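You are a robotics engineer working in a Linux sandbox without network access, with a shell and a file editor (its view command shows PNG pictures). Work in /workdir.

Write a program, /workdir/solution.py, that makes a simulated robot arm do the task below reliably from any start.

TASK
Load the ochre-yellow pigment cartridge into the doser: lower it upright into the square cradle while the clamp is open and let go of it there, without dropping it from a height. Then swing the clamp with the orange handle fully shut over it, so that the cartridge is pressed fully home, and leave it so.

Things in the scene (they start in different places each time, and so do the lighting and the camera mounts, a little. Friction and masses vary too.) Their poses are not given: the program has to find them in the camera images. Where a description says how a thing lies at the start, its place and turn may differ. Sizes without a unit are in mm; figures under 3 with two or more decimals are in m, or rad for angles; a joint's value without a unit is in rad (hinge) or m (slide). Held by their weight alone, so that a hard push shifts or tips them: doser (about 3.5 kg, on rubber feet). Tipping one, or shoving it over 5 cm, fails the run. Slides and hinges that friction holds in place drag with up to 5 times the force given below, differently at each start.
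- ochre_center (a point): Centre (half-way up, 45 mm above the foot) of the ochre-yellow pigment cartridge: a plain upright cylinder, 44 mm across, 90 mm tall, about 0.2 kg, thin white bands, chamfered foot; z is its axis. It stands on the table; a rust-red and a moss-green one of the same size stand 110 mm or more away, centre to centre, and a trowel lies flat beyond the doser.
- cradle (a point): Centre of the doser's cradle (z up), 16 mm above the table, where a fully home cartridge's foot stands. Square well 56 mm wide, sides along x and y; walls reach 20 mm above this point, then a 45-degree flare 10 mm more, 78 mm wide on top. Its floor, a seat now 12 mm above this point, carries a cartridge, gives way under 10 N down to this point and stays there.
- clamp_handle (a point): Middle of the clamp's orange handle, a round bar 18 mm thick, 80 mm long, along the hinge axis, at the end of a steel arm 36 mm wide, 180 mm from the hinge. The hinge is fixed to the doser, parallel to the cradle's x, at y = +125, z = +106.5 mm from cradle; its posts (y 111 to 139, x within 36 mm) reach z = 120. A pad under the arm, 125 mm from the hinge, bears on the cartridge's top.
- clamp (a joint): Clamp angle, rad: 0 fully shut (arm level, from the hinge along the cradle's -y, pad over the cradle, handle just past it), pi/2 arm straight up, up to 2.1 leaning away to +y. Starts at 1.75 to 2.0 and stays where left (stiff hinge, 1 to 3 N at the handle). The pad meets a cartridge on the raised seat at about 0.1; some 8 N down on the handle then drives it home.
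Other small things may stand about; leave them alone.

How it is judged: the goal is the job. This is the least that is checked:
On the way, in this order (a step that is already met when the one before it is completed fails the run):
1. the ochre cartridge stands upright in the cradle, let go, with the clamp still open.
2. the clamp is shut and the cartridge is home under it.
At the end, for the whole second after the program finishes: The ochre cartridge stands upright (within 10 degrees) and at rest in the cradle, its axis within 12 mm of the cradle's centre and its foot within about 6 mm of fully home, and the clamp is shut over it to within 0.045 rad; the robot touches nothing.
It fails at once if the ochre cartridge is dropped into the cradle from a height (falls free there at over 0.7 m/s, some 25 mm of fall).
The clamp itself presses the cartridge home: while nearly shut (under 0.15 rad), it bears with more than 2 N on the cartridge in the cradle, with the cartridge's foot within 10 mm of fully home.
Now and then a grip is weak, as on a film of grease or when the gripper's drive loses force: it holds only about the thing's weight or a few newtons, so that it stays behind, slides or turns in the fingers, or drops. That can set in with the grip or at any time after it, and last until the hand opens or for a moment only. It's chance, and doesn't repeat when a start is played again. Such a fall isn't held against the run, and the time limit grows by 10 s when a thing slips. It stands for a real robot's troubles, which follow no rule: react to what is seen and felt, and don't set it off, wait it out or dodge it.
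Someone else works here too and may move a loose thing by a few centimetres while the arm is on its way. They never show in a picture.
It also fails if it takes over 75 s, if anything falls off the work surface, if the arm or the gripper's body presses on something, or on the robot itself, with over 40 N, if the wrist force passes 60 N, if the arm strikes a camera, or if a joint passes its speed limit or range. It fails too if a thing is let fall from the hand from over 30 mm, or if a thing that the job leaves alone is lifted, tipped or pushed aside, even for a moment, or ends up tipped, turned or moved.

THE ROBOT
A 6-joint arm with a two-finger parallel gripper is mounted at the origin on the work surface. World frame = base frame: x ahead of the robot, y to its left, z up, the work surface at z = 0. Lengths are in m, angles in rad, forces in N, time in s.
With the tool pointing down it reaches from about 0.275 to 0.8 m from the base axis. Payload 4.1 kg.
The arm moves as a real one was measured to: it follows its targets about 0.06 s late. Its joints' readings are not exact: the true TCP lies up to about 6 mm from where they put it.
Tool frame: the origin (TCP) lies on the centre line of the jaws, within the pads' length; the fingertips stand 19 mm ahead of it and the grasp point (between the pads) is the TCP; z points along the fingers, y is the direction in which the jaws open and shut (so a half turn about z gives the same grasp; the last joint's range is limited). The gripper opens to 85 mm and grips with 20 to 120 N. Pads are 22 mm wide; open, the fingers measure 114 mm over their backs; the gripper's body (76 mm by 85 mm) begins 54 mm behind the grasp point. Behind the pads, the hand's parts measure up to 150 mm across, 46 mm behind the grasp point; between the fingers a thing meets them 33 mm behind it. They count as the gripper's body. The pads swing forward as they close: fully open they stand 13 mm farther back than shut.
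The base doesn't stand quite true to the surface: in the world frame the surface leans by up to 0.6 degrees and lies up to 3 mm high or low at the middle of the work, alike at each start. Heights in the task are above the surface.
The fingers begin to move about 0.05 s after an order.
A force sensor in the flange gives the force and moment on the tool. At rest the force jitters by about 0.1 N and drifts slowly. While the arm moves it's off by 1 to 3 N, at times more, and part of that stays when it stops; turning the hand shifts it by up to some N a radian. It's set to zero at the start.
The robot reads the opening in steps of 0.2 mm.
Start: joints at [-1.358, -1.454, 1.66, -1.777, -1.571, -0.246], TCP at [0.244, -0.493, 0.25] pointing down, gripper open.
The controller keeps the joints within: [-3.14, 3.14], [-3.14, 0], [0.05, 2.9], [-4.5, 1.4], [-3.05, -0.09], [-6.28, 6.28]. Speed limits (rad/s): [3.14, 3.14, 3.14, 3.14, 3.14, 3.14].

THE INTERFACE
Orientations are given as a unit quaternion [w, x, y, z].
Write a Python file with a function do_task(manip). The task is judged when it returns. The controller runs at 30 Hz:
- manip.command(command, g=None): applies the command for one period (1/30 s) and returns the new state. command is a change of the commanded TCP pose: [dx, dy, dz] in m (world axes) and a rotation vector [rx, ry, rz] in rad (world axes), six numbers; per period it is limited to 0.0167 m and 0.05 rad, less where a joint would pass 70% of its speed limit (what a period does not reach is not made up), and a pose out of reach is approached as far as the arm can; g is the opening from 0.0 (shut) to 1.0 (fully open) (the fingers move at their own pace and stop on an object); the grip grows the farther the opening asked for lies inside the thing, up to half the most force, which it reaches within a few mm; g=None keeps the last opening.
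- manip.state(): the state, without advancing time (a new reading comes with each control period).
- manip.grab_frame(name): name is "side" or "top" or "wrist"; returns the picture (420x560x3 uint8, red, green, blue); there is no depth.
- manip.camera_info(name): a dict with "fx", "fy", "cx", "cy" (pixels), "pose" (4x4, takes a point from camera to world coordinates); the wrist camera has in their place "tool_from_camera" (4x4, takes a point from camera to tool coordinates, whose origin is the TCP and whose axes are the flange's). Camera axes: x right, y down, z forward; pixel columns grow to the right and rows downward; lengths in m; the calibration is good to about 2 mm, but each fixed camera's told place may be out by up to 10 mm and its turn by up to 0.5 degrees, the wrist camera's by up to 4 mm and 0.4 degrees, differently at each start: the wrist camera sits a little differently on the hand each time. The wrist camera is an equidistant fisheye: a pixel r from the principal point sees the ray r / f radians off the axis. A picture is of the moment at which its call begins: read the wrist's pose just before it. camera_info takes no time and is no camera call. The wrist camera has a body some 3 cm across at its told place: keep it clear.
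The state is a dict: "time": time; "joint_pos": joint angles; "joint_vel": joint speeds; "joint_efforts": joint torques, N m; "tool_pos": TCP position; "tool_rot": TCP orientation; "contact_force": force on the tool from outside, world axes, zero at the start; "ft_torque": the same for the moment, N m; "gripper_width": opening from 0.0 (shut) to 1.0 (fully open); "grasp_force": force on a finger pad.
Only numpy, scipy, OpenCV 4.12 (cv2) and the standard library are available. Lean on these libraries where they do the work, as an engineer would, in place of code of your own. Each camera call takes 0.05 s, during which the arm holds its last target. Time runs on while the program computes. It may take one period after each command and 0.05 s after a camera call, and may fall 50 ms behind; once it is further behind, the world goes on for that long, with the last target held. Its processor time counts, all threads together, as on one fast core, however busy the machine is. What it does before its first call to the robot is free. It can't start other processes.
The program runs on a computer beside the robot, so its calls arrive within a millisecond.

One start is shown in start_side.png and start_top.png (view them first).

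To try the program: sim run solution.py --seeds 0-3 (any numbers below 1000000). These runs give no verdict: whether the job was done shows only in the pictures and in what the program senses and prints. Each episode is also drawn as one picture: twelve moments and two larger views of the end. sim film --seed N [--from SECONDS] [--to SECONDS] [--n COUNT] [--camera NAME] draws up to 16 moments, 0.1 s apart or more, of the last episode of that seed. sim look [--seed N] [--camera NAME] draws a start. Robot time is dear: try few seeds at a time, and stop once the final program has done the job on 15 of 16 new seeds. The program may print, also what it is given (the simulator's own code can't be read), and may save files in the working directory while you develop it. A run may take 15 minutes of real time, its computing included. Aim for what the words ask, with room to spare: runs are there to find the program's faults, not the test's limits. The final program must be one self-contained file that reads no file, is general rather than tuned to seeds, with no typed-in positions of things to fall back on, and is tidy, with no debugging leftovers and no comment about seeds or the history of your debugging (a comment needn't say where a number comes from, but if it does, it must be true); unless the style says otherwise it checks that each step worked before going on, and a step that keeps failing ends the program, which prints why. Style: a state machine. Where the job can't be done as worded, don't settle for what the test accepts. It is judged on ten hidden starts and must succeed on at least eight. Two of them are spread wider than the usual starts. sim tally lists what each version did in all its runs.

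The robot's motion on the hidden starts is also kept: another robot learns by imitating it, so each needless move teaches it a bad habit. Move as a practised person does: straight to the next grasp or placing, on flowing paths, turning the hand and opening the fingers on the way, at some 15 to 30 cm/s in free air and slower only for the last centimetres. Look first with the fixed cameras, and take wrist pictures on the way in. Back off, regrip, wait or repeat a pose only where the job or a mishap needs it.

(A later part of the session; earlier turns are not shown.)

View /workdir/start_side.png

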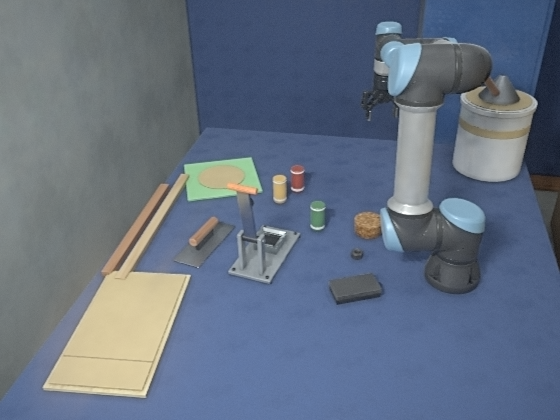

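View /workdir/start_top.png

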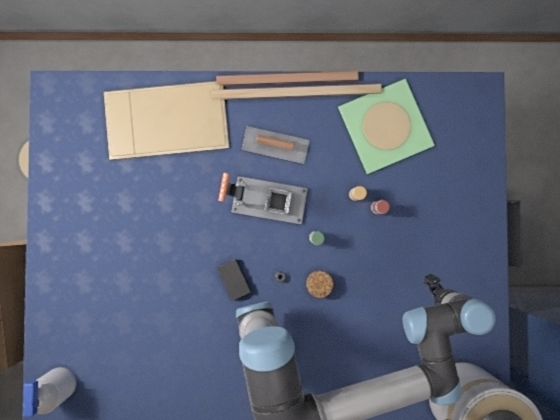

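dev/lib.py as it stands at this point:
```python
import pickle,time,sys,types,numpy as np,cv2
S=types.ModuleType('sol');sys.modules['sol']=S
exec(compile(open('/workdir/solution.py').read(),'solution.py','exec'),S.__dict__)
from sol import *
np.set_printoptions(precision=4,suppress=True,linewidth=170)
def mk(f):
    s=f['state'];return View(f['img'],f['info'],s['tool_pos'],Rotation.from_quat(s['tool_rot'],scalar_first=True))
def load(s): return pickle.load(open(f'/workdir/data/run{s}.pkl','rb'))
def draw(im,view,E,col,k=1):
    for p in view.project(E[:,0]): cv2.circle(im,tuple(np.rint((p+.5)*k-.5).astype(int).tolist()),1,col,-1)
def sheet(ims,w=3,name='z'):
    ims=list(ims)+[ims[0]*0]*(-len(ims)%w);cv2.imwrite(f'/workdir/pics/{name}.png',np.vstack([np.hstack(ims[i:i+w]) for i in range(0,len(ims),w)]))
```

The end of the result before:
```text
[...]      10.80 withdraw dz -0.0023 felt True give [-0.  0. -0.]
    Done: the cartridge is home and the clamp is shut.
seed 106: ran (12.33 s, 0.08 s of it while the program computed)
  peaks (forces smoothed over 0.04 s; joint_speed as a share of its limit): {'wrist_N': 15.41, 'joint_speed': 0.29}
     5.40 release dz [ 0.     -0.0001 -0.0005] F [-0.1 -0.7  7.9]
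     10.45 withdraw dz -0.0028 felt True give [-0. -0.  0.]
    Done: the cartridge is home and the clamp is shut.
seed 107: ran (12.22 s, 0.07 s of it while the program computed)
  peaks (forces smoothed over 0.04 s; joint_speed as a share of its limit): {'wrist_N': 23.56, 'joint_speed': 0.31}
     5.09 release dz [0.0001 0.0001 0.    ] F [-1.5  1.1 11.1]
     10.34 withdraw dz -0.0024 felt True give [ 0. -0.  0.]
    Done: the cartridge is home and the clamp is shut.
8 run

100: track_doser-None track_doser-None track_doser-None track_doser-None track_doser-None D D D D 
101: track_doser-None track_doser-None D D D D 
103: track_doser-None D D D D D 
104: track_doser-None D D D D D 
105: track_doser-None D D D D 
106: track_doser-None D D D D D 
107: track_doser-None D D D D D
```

```bash
cd /workdir; sed -n '/^seed 102: /,/^seed 103/p' dev/a.log; ls data | grep -e 102 -e run_; sim film --seed 102 --from 1.2 --to 2.4 --n 12 --camera wrist
```

```text
seed 102: stopped at 2.40 s: the force at the wrist passed 60 N (2.4 s, 0.08 s of it while the program computed)
  peaks (forces smoothed over 0.04 s; joint_speed as a share of its limit): {'wrist_N': 60.78, 'joint_speed': 0.36}; upsets: ['ochre was moved 26 mm at 1.3 s']
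  printed:
    key 43324808
     0.00 survey 
         track_clamp D[0.483  0.1609 0.016 ] y-0.120 c1.909
     0.00 reach 
         track_cartridge C[ 0.5022 -0.2061  0.0881] [ 0. -0.  1.]
         track_cartridge C[ 0.5026 -0.2068  0.0887] [0.01 0.02 1.  ]
         track_cartridge C[ 0.5033 -0.2067  0.0877] [0.01 0.02 1.  ]
         track_cartridge C[ 0.5035 -0.2065  0.087 ] [0.01 0.02 1.  ]
seed 103: ran (12.14 s, 0.07 s of it while the program computed)
run102.pkl
picture: /workdir/pics/part_0_102.png
```

View /workdir/pics/part_0_102.png

```bash
cd /workdir/dev; python3 - <<'E'
from lib import *
d=load(102)
for s in d['states'][-22:]: print(round(s['time'],2),s['tool_pos'],s['contact_force'].round(1),round(s['gripper_width']*85,1),round(s['grasp_force'],1))
V=[mk(f) for f in d['frames']]
print([find_lid(V[0],c,WORK_CENTRE+.09*UP,.45) for c in('ochre','red','green')])
sheet([v.image[...,::-1] for v in V],3)
E
```

View /workdir/pics/z.png

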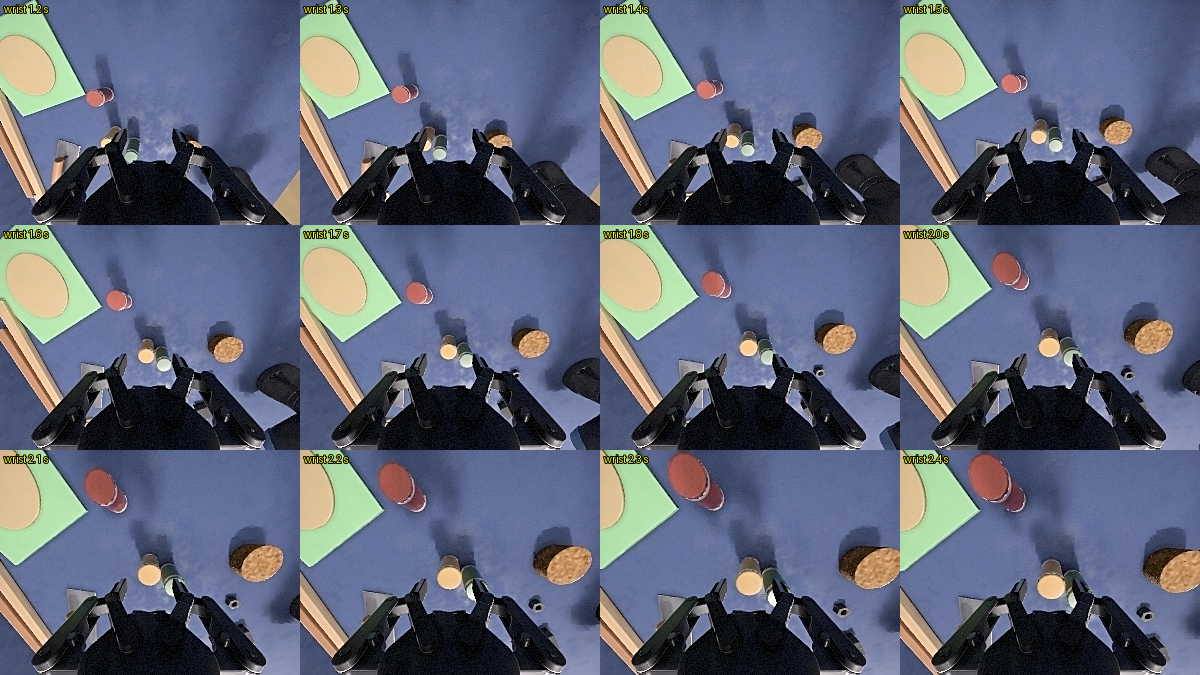

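```text
1.47 [ 0.4587 -0.2863  0.2063] [ 0.2  0.5 -0.4] 72.0 0.0
1.5 [ 0.4651 -0.2801  0.205 ] [ 0.2 -0.8  1.1] 72.0 0.0
1.53 [ 0.4716 -0.274   0.2037] [ 0.6 -0.   0.3] 72.0 0.0
1.57 [ 0.4785 -0.2674  0.2022] [-3.9 -2.9  0.7] 72.0 0.0
1.65 [ 0.4919 -0.2534  0.199 ] [-1.  -5.8  2.8] 72.0 0.0
1.68 [ 0.4942 -0.2475  0.1968] [ 0.6 -0.9  1.5] 72.0 0.0
1.72 [ 0.4957 -0.2407  0.1935] [1.1 0.2 0.1] 72.0 0.0
1.75 [ 0.4964 -0.2347  0.1898] [0.4 0.9 0.1] 72.0 0.0
1.78 [ 0.497  -0.2294  0.1857] [-0.3  0.8  1. ] 72.0 0.0
1.82 [ 0.4978 -0.2246  0.1808] [-1.1 -1.1  3.8] 72.0 0.0
1.9 [ 0.4993 -0.216   0.1686] [-1.6 -1.5  4.7] 72.0 0.0
1.93 [ 0.5008 -0.2141  0.1637] [ 0.7 -0.8  1.6] 72.0 0.0
1.97 [ 0.5015 -0.2117  0.1571] [0.6 0.5 0.4] 72.0 0.0
2.0 [ 0.502  -0.2099  0.1509] [ 1.2  0.5 -0.3] 72.0 0.0
2.03 [ 0.5024 -0.2087  0.1451] [0.4 0.2 0.2] 72.0 0.0
2.07 [ 0.5029 -0.2079  0.1392] [0.3 0.4 2.6] 72.0 0.0
2.15 [ 0.5028 -0.2066  0.1266] [-0.1  0.4  3.9] 72.0 0.0
2.18 [ 0.5035 -0.2069  0.1221] [1.2 0.6 2. ] 72.0 0.0
2.22 [ 0.5033 -0.2068  0.1162] [ 0.6  0.4 -0.6] 72.0 0.0
2.25 [ 0.5032 -0.2067  0.1106] [ 0.4  0.4 -1.2] 72.0 0.0
2.28 [ 0.5033 -0.2068  0.1051] [-0.2 -0.8  2.1] 72.0 0.0
2.37 [ 0.504  -0.2078  0.0951] [ 0.8 -6.8 53.8] 72.0 26.1
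[array([ 0.538, -0.21 ,  0.09 ]), array([ 0.565, -0.351,  0.09 ]), array([ 0.466, -0.171,  0.09 ])]
```

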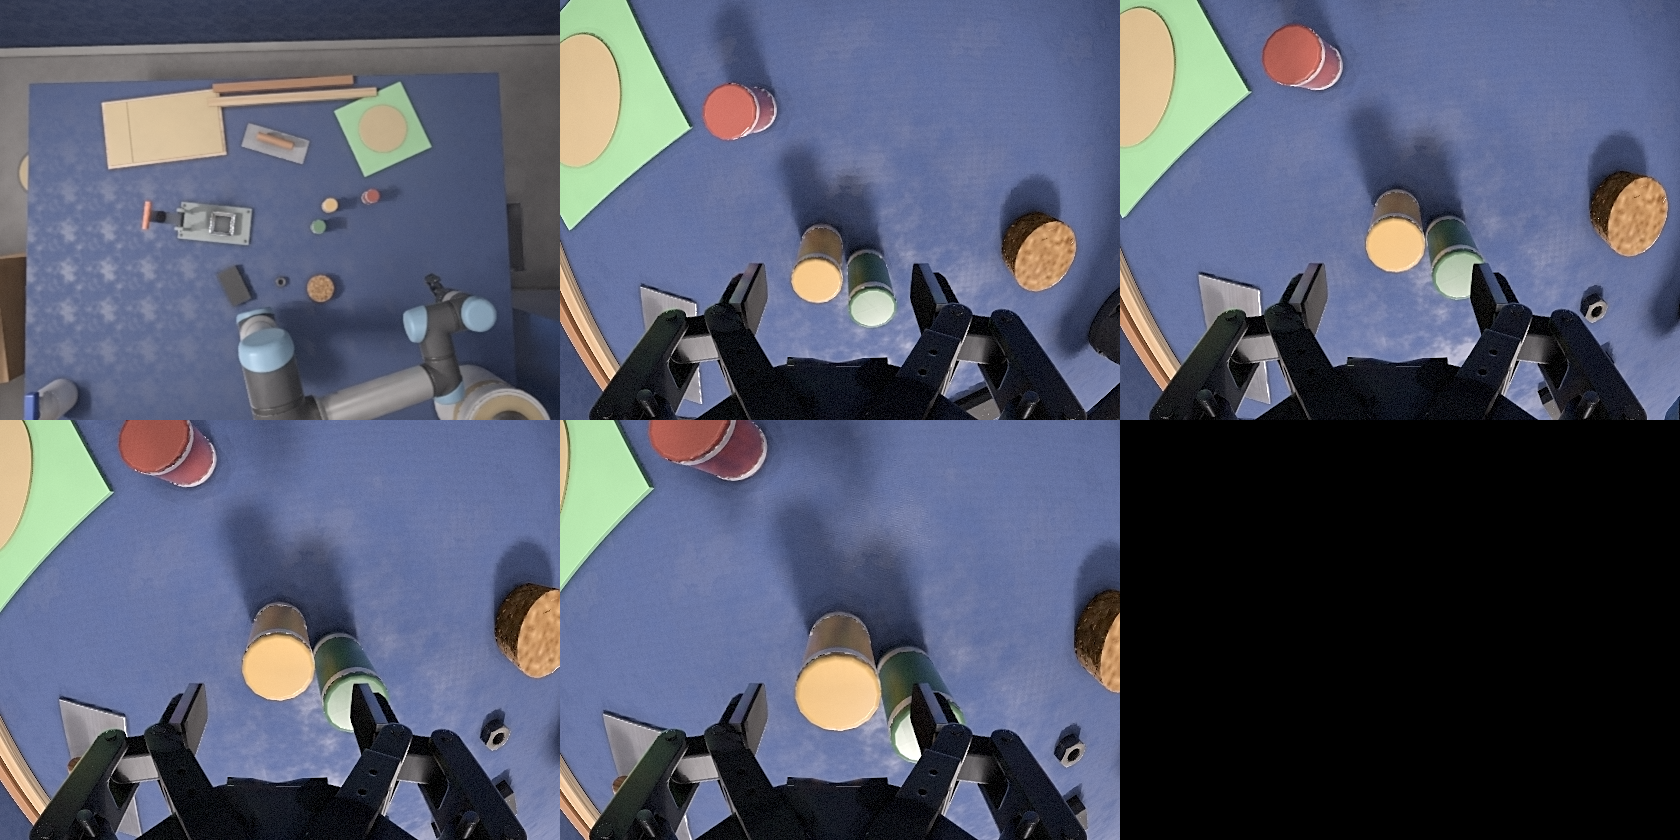

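```bash
cd /workdir/dev; cat > nb.py <<'E'
from lib import *
import sol,glob,re
ds=[]
for f in sorted(glob.glob('/workdir/data/run[0-9]*.pkl')):
    V=[mk(x) for x in pickle.load(open(f,'rb'))['frames'][:5]];T={c:find_lid(V[0],c,WORK_CENTRE+.09*UP,.45) for c in('ochre','red','green')}
    o=''
    for c in('red','green'):
        if T[c] is None: o+=c+' MISSING ';continue
        d=norm(T[c]-T['ochre']);ds.append(d)
        if d<.135:
            L=[find_lid(v,c,T[c],.025) for v in V[1:]]
            o+='%s %.0f: %s | '%(c,d*1e3,' '.join('-' if l is None else '%d,%d'%tuple(((l-T[c])[:2]*1e3).round()) for l in L))
    if o: print(f[14:],o)
print(np.sort(ds)[:14].round(3))
E
python3 nb.py; python3 - <<'E'
from lib import *
v=mk(load(102)['frames'][1]);print(cv2.cvtColor(v.image[295:320:6,295:330:8],cv2.COLOR_RGB2HSV).tolist())
E
```

```text
run100.pkl red 116: 15,24 9,21 9,18 9,18 | green 121: 9,18 9,18 9,18 9,15 | 
run101.pkl red 112: -3,12 0,12 0,12 0,12 | green 111: - -3,6 - - | 
run102.pkl green 82: - -9,-9 - - | 
run103.pkl green 129: -6,-15 -3,-15 -3,-15 -6,-18 | 
run106.pkl red 100: 3,9 3,9 3,9 3,6 | 
run107.pkl red 75: - - -3,12 - | green 80: 0,12 3,12 3,9 3,12 | 
run11.pkl green 104: - - - - | 
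run12.pkl red 112: 3,-9 3,-12 3,-12 3,-12 | green 99: - 3,-6 3,-6 3,-9 | 
run13.pkl red 75: - - - - | green 75: -9,-6 -9,-6 -9,-6 -6,-6 | 
run14.pkl green 121: 3,-6 3,-6 3,-6 3,-6 | 
run15.pkl green 133: 12,-6 12,-6 9,-9 9,-9 | 
run16.pkl red 113: 9,15 12,15 12,15 12,15 | green 119: -33,-18 - - - | 
run18.pkl red 113: -3,0 - -3,-3 - | 
run2.pkl green 111: -9,6 -9,3 -9,3 -9,3 | 
run23.pkl green 115: - - 3,15 - | 
run24.pkl green 87: 12,-15 12,-15 12,-15 12,-15 | 
run3.pkl green 97: 0,9 0,9 0,9 - | 
run6.pkl red 118: 0,9 0,6 0,6 0,6 | green 101: -3,9 0,9 0,9 0,9 | 
run7.pkl red 78: 0,6 0,6 0,6 3,3 | green 99: -3,3 - -3,3 -3,-3 | 
run8.pkl green 106: -3,9 -3,6 0,9 0,9 | 
run9.pkl red 86: -9,0 -9,0 -9,-3 -9,-3 | 
[0.075 0.075 0.075 0.078 0.08  0.082 0.086 0.087 0.097 0.099 0.099 0.1   0.101 0.104]
[[[48, 68, 101], [51, 25, 213], [49, 23, 212], [49, 23, 209], [55, 27, 218]], [[52, 28, 210], [48, 21, 214], [47, 21, 216], [48, 20, 217], [48, 21, 218]], [[49, 23, 210], [48, 20, 214], [47, 19, 219], [46, 17, 225], [45, 18, 223]], [[50, 22, 213], [46, 20, 221], [44, 17, 224], [44, 17, 228], [43, 15, 232]], [[65, 23, 207], [43, 18, 226], [43, 16, 230], [42, 14, 237], [60, 13, 239]]]
```

```bash
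cd /workdir/dev; python3 - <<'E'
from lib import *
ims=[]
for k in (11,13,16,107,101,23):
    V=[mk(f) for f in load(k)['frames'][:5]];ims+=[V[i].image[60:400,60:500,::-1] for i in(1,2,3)]
sheet(ims,3)
E
```

View /workdir/pics/z.png

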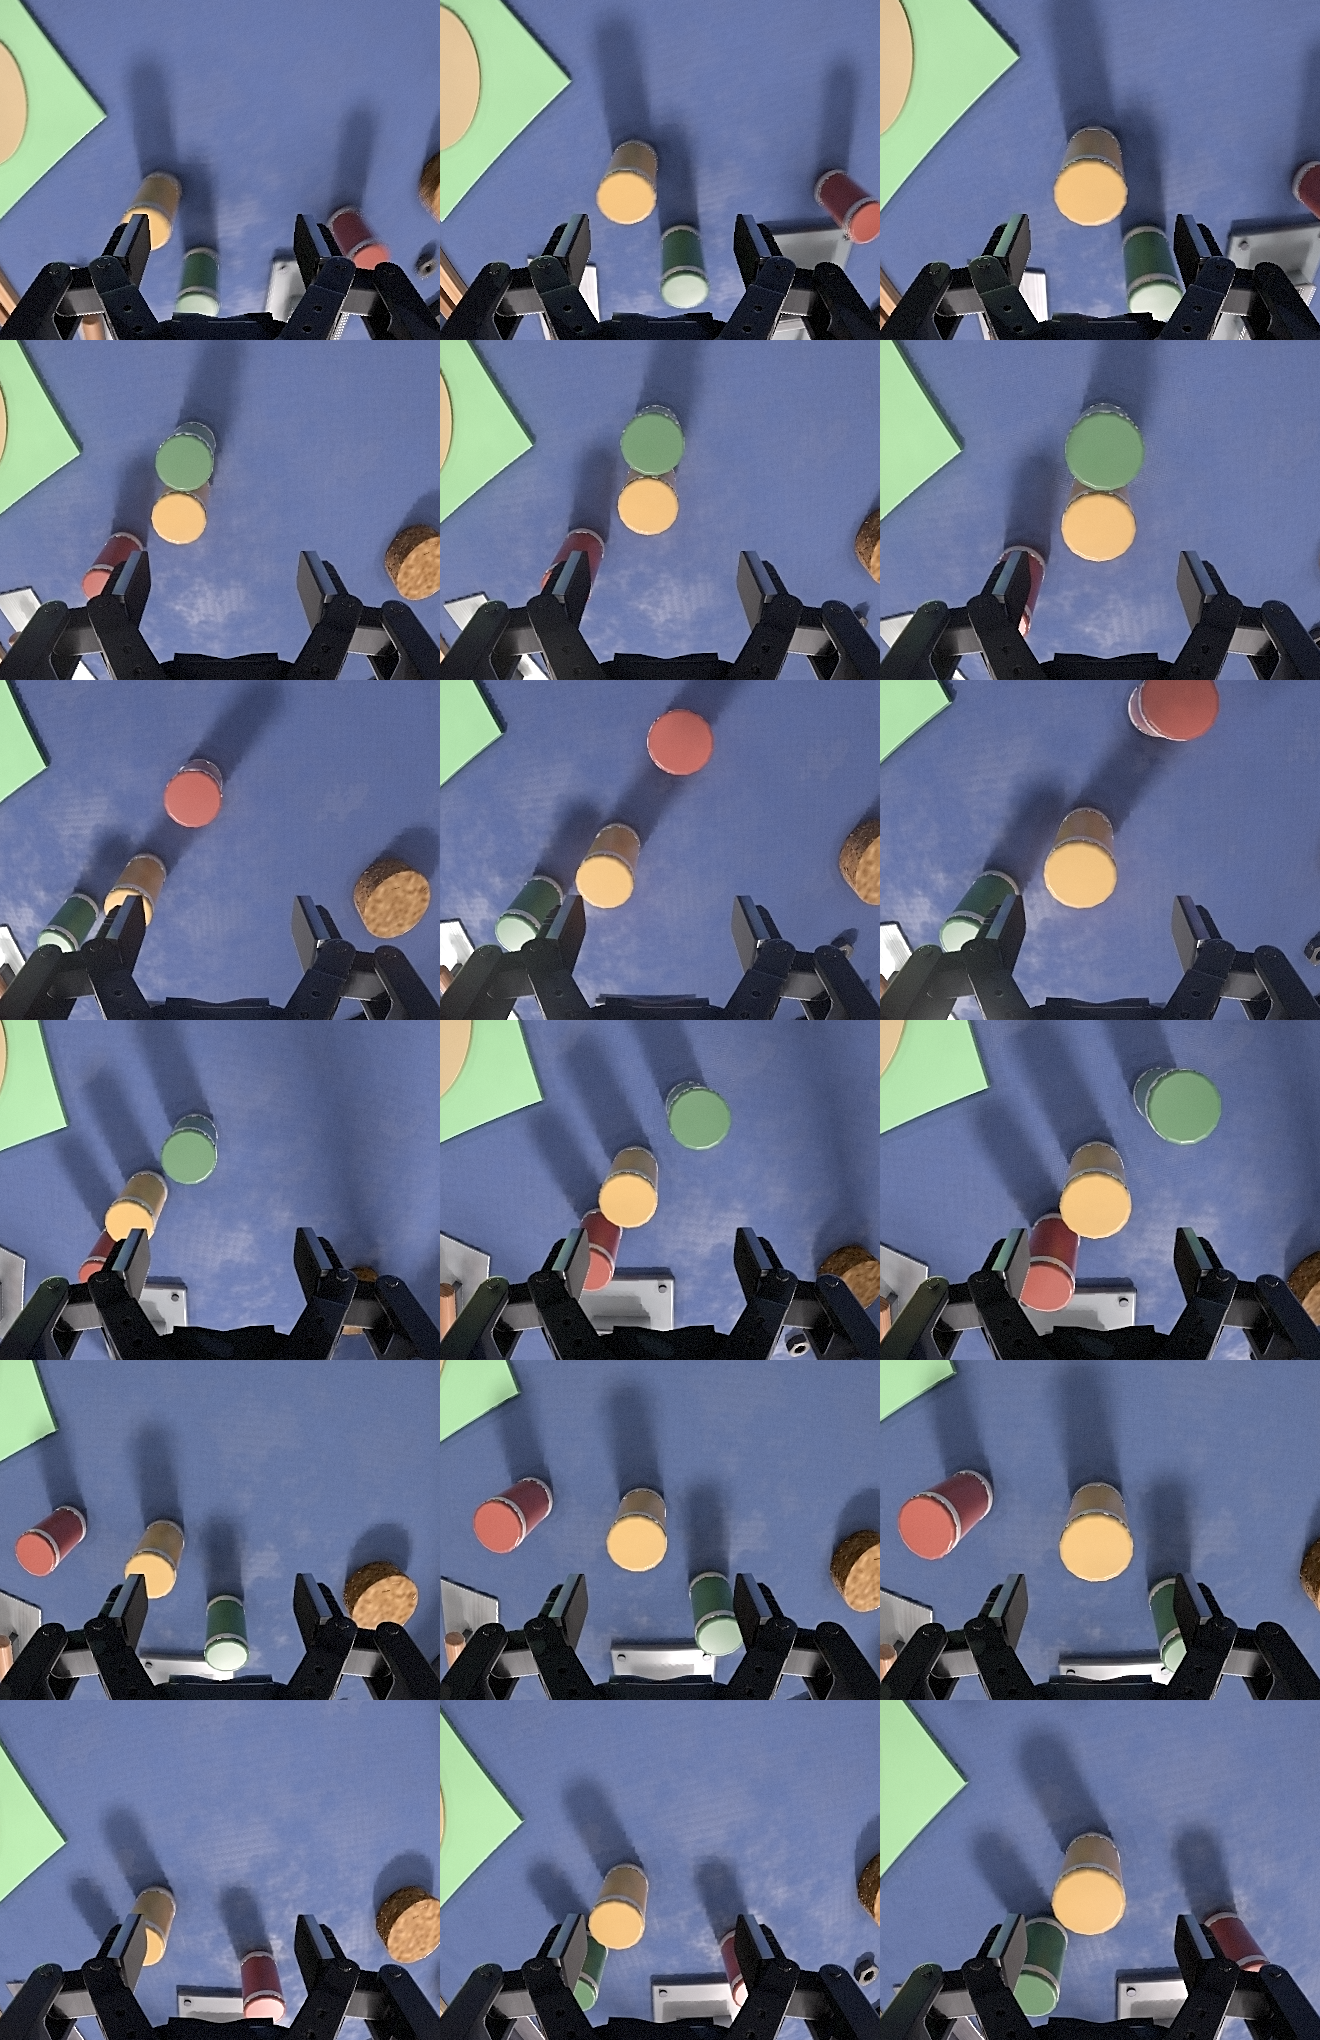

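```bash
cd /workdir/dev; cat > nb.py <<'E'
from lib import *
import sol,glob,re
sol.COLOURS['green']=(38,90,14)
def find_other(view,colour,top,half=.027,cell=.003):
    # cover of the colour over slices of the body, less that just outside the lid and beyond the foot
    ticks=cell*np.arange(-10,11);r=np.hypot(*np.meshgrid(ticks,ticks))/RADIUS;disc=(r<.95);sc=0
    for z,w in((0,1),(.02,.5),(.04,.5),(.065,.5)):
        im,g=view.plan(top-z*UP,half+10*cell,cell);m=colour_mask(im,colour)
        sc=sc+w*cv2.filter2D(m,-1,disc/disc.sum())[10:-10,10:-10]
        if z==0: G=g[10:-10,10:-10]
    _,b,_,(c,rr)=cv2.minMaxLoc(sc);return G[rr,c],b/2.5
for f in sorted(glob.glob('/workdir/data/run[0-9]*.pkl')):
    V=[mk(x) for x in pickle.load(open(f,'rb'))['frames'][:4]];T={c:find_lid(V[0],c,WORK_CENTRE+.09*UP,.45) for c in('ochre','red','green')}
    o=''
    for c in('red','green'):
        d=norm(T[c]-T['ochre']);L=[find_lid(v,c,T[c],.025) for v in V[1:]];M=[find_other(v,c,T[c]) for v in V[1:]]
        o+='%s %3.0f: %-24s [%s]| '%(c[0],d*1e3,' '.join('-' if l is None else '%d,%d'%tuple(((l-T[c])[:2]*1e3).round()) for l in L),' '.join('%d,%d:%.1f'%(*((l-T[c])[:2]*1e3).round(),b) for l,b in M))
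    print(f[17:-4].ljust(3),o)
E
python3 nb.py
```

```text
0   r 151: -6,3 -6,3 -6,3           [-9,6:0.9 -6,3:0.9 -3,3:0.9]| g 225: 3,15 - -                 [0,9:0.8 -27,-27:0.0 -27,-27:0.0]| 
1   r 224: - - -                    [12,0:0.0 -27,-27:0.0 -27,-27:0.0]| g 164: 12,-9 12,-12 12,-9       [18,-9:0.8 18,-12:0.8 18,-12:0.8]| 
10  r 147: 9,0 12,0 12,0            [9,0:1.0 9,-3:1.0 9,0:0.9]| g 208: 3,-3 6,-3 9,-3           [3,0:0.8 6,-3:0.9 12,-6:0.8]| 
100 r 116: 15,24 9,21 9,18          [12,27:0.7 6,27:0.8 6,21:0.8]| g 121: 9,18 9,18 9,18           [9,21:1.0 6,18:1.0 6,18:0.9]| 
101 r 112: -3,12 0,12 0,12          [-3,12:0.9 -3,12:0.9 0,12:0.9]| g 113: -6,6 -3,6 -              [-3,3:0.8 -3,6:0.8 3,6:0.4]| 
102 r 144: -9,-3 -9,-3 -9,0         [-9,-3:0.9 -9,-3:0.9 -9,0:0.8]| g  83: -12,-9 -9,-9 -           [-12,0:0.7 -9,0:0.7 -6,-12:0.4]| 
103 r 269: -6,-12 -6,-12 -          [-6,-12:0.9 -6,-12:0.9 -12,-15:0.7]| g 129: -6,-18 -6,-18 -6,-18     [-3,-15:0.8 -3,-15:0.8 -3,-15:0.8]| 
104 r 169: 12,0 15,0 -              [12,0:1.0 12,-3:0.9 24,18:0.3]| g 175: 9,-3 9,-3 9,-3           [3,3:0.8 3,0:0.7 6,0:0.7]| 
105 r 187: - - -                    [-15,-27:0.2 -15,-27:0.3 -15,-24:0.1]| g 202: - - -12,-15              [-27,-27:0.1 -6,6:0.2 -9,-9:0.4]| 
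106 r 100: 3,9 3,9 3,9              [3,12:0.9 3,9:1.0 3,9:0.9]| g 150: - 0,6 0,6                [9,21:0.3 0,9:0.7 0,9:0.8]| 
107 r  75: - - -3,12                [6,9:0.3 -6,12:0.6 -3,15:0.9]| g  80: 0,12 3,12 3,9            [3,15:0.9 0,12:1.0 0,12:0.9]| 
11  r 217: 12,6 12,6 12,3           [12,6:0.6 15,6:0.8 15,3:0.8]| g 104: 15,3 15,3 15,3           [15,3:0.7 15,3:0.7 15,0:0.6]| 
12  r 112: 3,-9 3,-12 3,-12         [3,-9:1.0 0,-12:1.0 0,-12:1.0]| g  99: 3,-6 3,-6 3,-6           [3,-6:0.8 3,-3:0.8 6,-3:0.8]| 
13  r  75: - - -                    [-6,-3:0.5 -27,-27:0.2 -27,-6:0.1]| g  74: -12,-6 -12,-6 -9,-6      [-9,-3:1.0 -9,-3:1.0 -9,-3:1.0]| 
14  r 202: 0,3 - -                  [6,-3:0.9 0,18:0.2 -27,-27:0.0]| g 121: 3,-6 3,-6 3,-6           [0,-3:1.0 0,-3:1.0 3,-3:0.9]| 
15  r 202: 9,0 9,-3 9,-6            [6,3:0.7 9,-3:0.8 9,-6:0.9]| g 131: 9,-6 9,-6 6,-9           [9,-3:1.0 9,-6:1.0 6,-9:0.9]| 
16  r 113: 9,15 12,15 12,15         [12,18:1.0 12,15:1.0 9,15:1.0]| g 119: -30,-21 6,15 -           [3,15:0.6 6,15:0.7 9,12:0.5]| 
17  r 206: - - -                    [6,-27:0.2 12,-27:0.1 -27,-27:0.0]| g 206: - 9,-6 12,-9             [15,-21:0.4 6,3:0.3 12,-6:0.5]| 
18  r 113: -3,0 - -3,-3             [0,3:0.8 3,0:0.2 -6,0:0.7]| g 153: - - -                    [-27,-27:0.0 -24,-12:0.2 -6,-6:0.5]| 
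19  r 239: -6,-6 - -                [-3,-6:0.9 -12,18:0.3 -27,-27:0.0]| g 232: -6,-6 -9,-6 -57,6        [-6,-3:0.9 -9,-3:0.9 -27,0:0.5]| 
2   r 188: -6,6 - -                 [-6,6:1.0 -3,18:0.6 6,27:0.1]| g 111: -9,6 -9,3 -9,3           [-12,9:0.8 -15,9:0.8 -15,6:0.8]| 
20  r 265: -3,57 - -                [0,27:0.3 -27,-27:0.0 -27,-27:0.0]| g 163: 0,12 3,12 3,12           [0,15:0.8 -3,15:0.9 0,15:0.9]| 
21  r 161: -30,-57 -24,-57 -        [-24,-27:0.6 -18,-27:0.5 -18,-27:0.2]| g 212: - - -                    [3,-27:0.0 -3,-27:0.3 -18,-15:0.2]| 
22  r 144: 0,3 0,3 3,3              [0,3:0.7 0,6:0.8 0,3:0.8]| g 247: 6,24 - -                 [6,18:0.7 -27,-27:0.0 -27,-27:0.0]| 
23  r 141: - - -                    [3,9:0.5 12,-6:0.2 9,-15:0.3]| g 117: - - 0,15                 [-27,-27:0.0 -3,18:0.5 0,15:0.7]| 
24  r 147: - - 3,-15                [3,-27:0.2 15,12:0.0 3,-12:0.4]| g  87: 12,-15 12,-15 12,-15     [15,-12:0.9 15,-15:0.9 15,-15:0.9]| 
3   r 242: 0,15 -3,15 -57,3         [-3,15:0.9 -6,15:0.9 -27,6:0.5]| g  97: 0,12 0,12 0,9            [0,12:0.8 0,12:0.9 0,12:0.9]| 
4   r 242: 9,3 12,6 -18,57          [9,6:0.9 12,6:0.9 6,24:0.4]| g 221: 9,3 9,6 -                [9,6:0.9 9,6:0.9 -12,15:0.7]| 
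5   r 251: 3,-3 3,-3 57,-3          [3,0:0.8 3,-3:0.9 27,0:0.5]| g 268: - - -                    [18,21:0.2 -27,-27:0.0 -27,-27:0.0]| 
6   r 118: 0,9 0,6 0,6              [0,12:1.0 -3,9:1.0 -3,6:0.9]| g 100: 0,6 0,6 0,6              [-3,15:0.8 -3,9:0.9 -6,9:0.8]| 
7   r  78: 0,6 0,6 0,6              [0,6:0.5 0,9:0.8 -3,6:0.8]| g  99: -3,6 - -3,3              [0,9:0.8 0,0:0.6 -3,3:0.7]| 
8   r 156: 3,9 3,9 6,9              [3,12:1.0 0,9:0.9 3,9:0.8]| g 109: 0,6 0,3 3,6              [0,9:0.8 0,3:0.7 3,6:0.9]| 
9   r  86: -9,0 -9,0 -9,-3          [-3,6:0.9 -6,0:0.9 -6,0:0.9]| g 141: -9,0 -9,0 -9,6           [-9,0:1.0 -9,-3:1.0 -9,0:0.9]|
```

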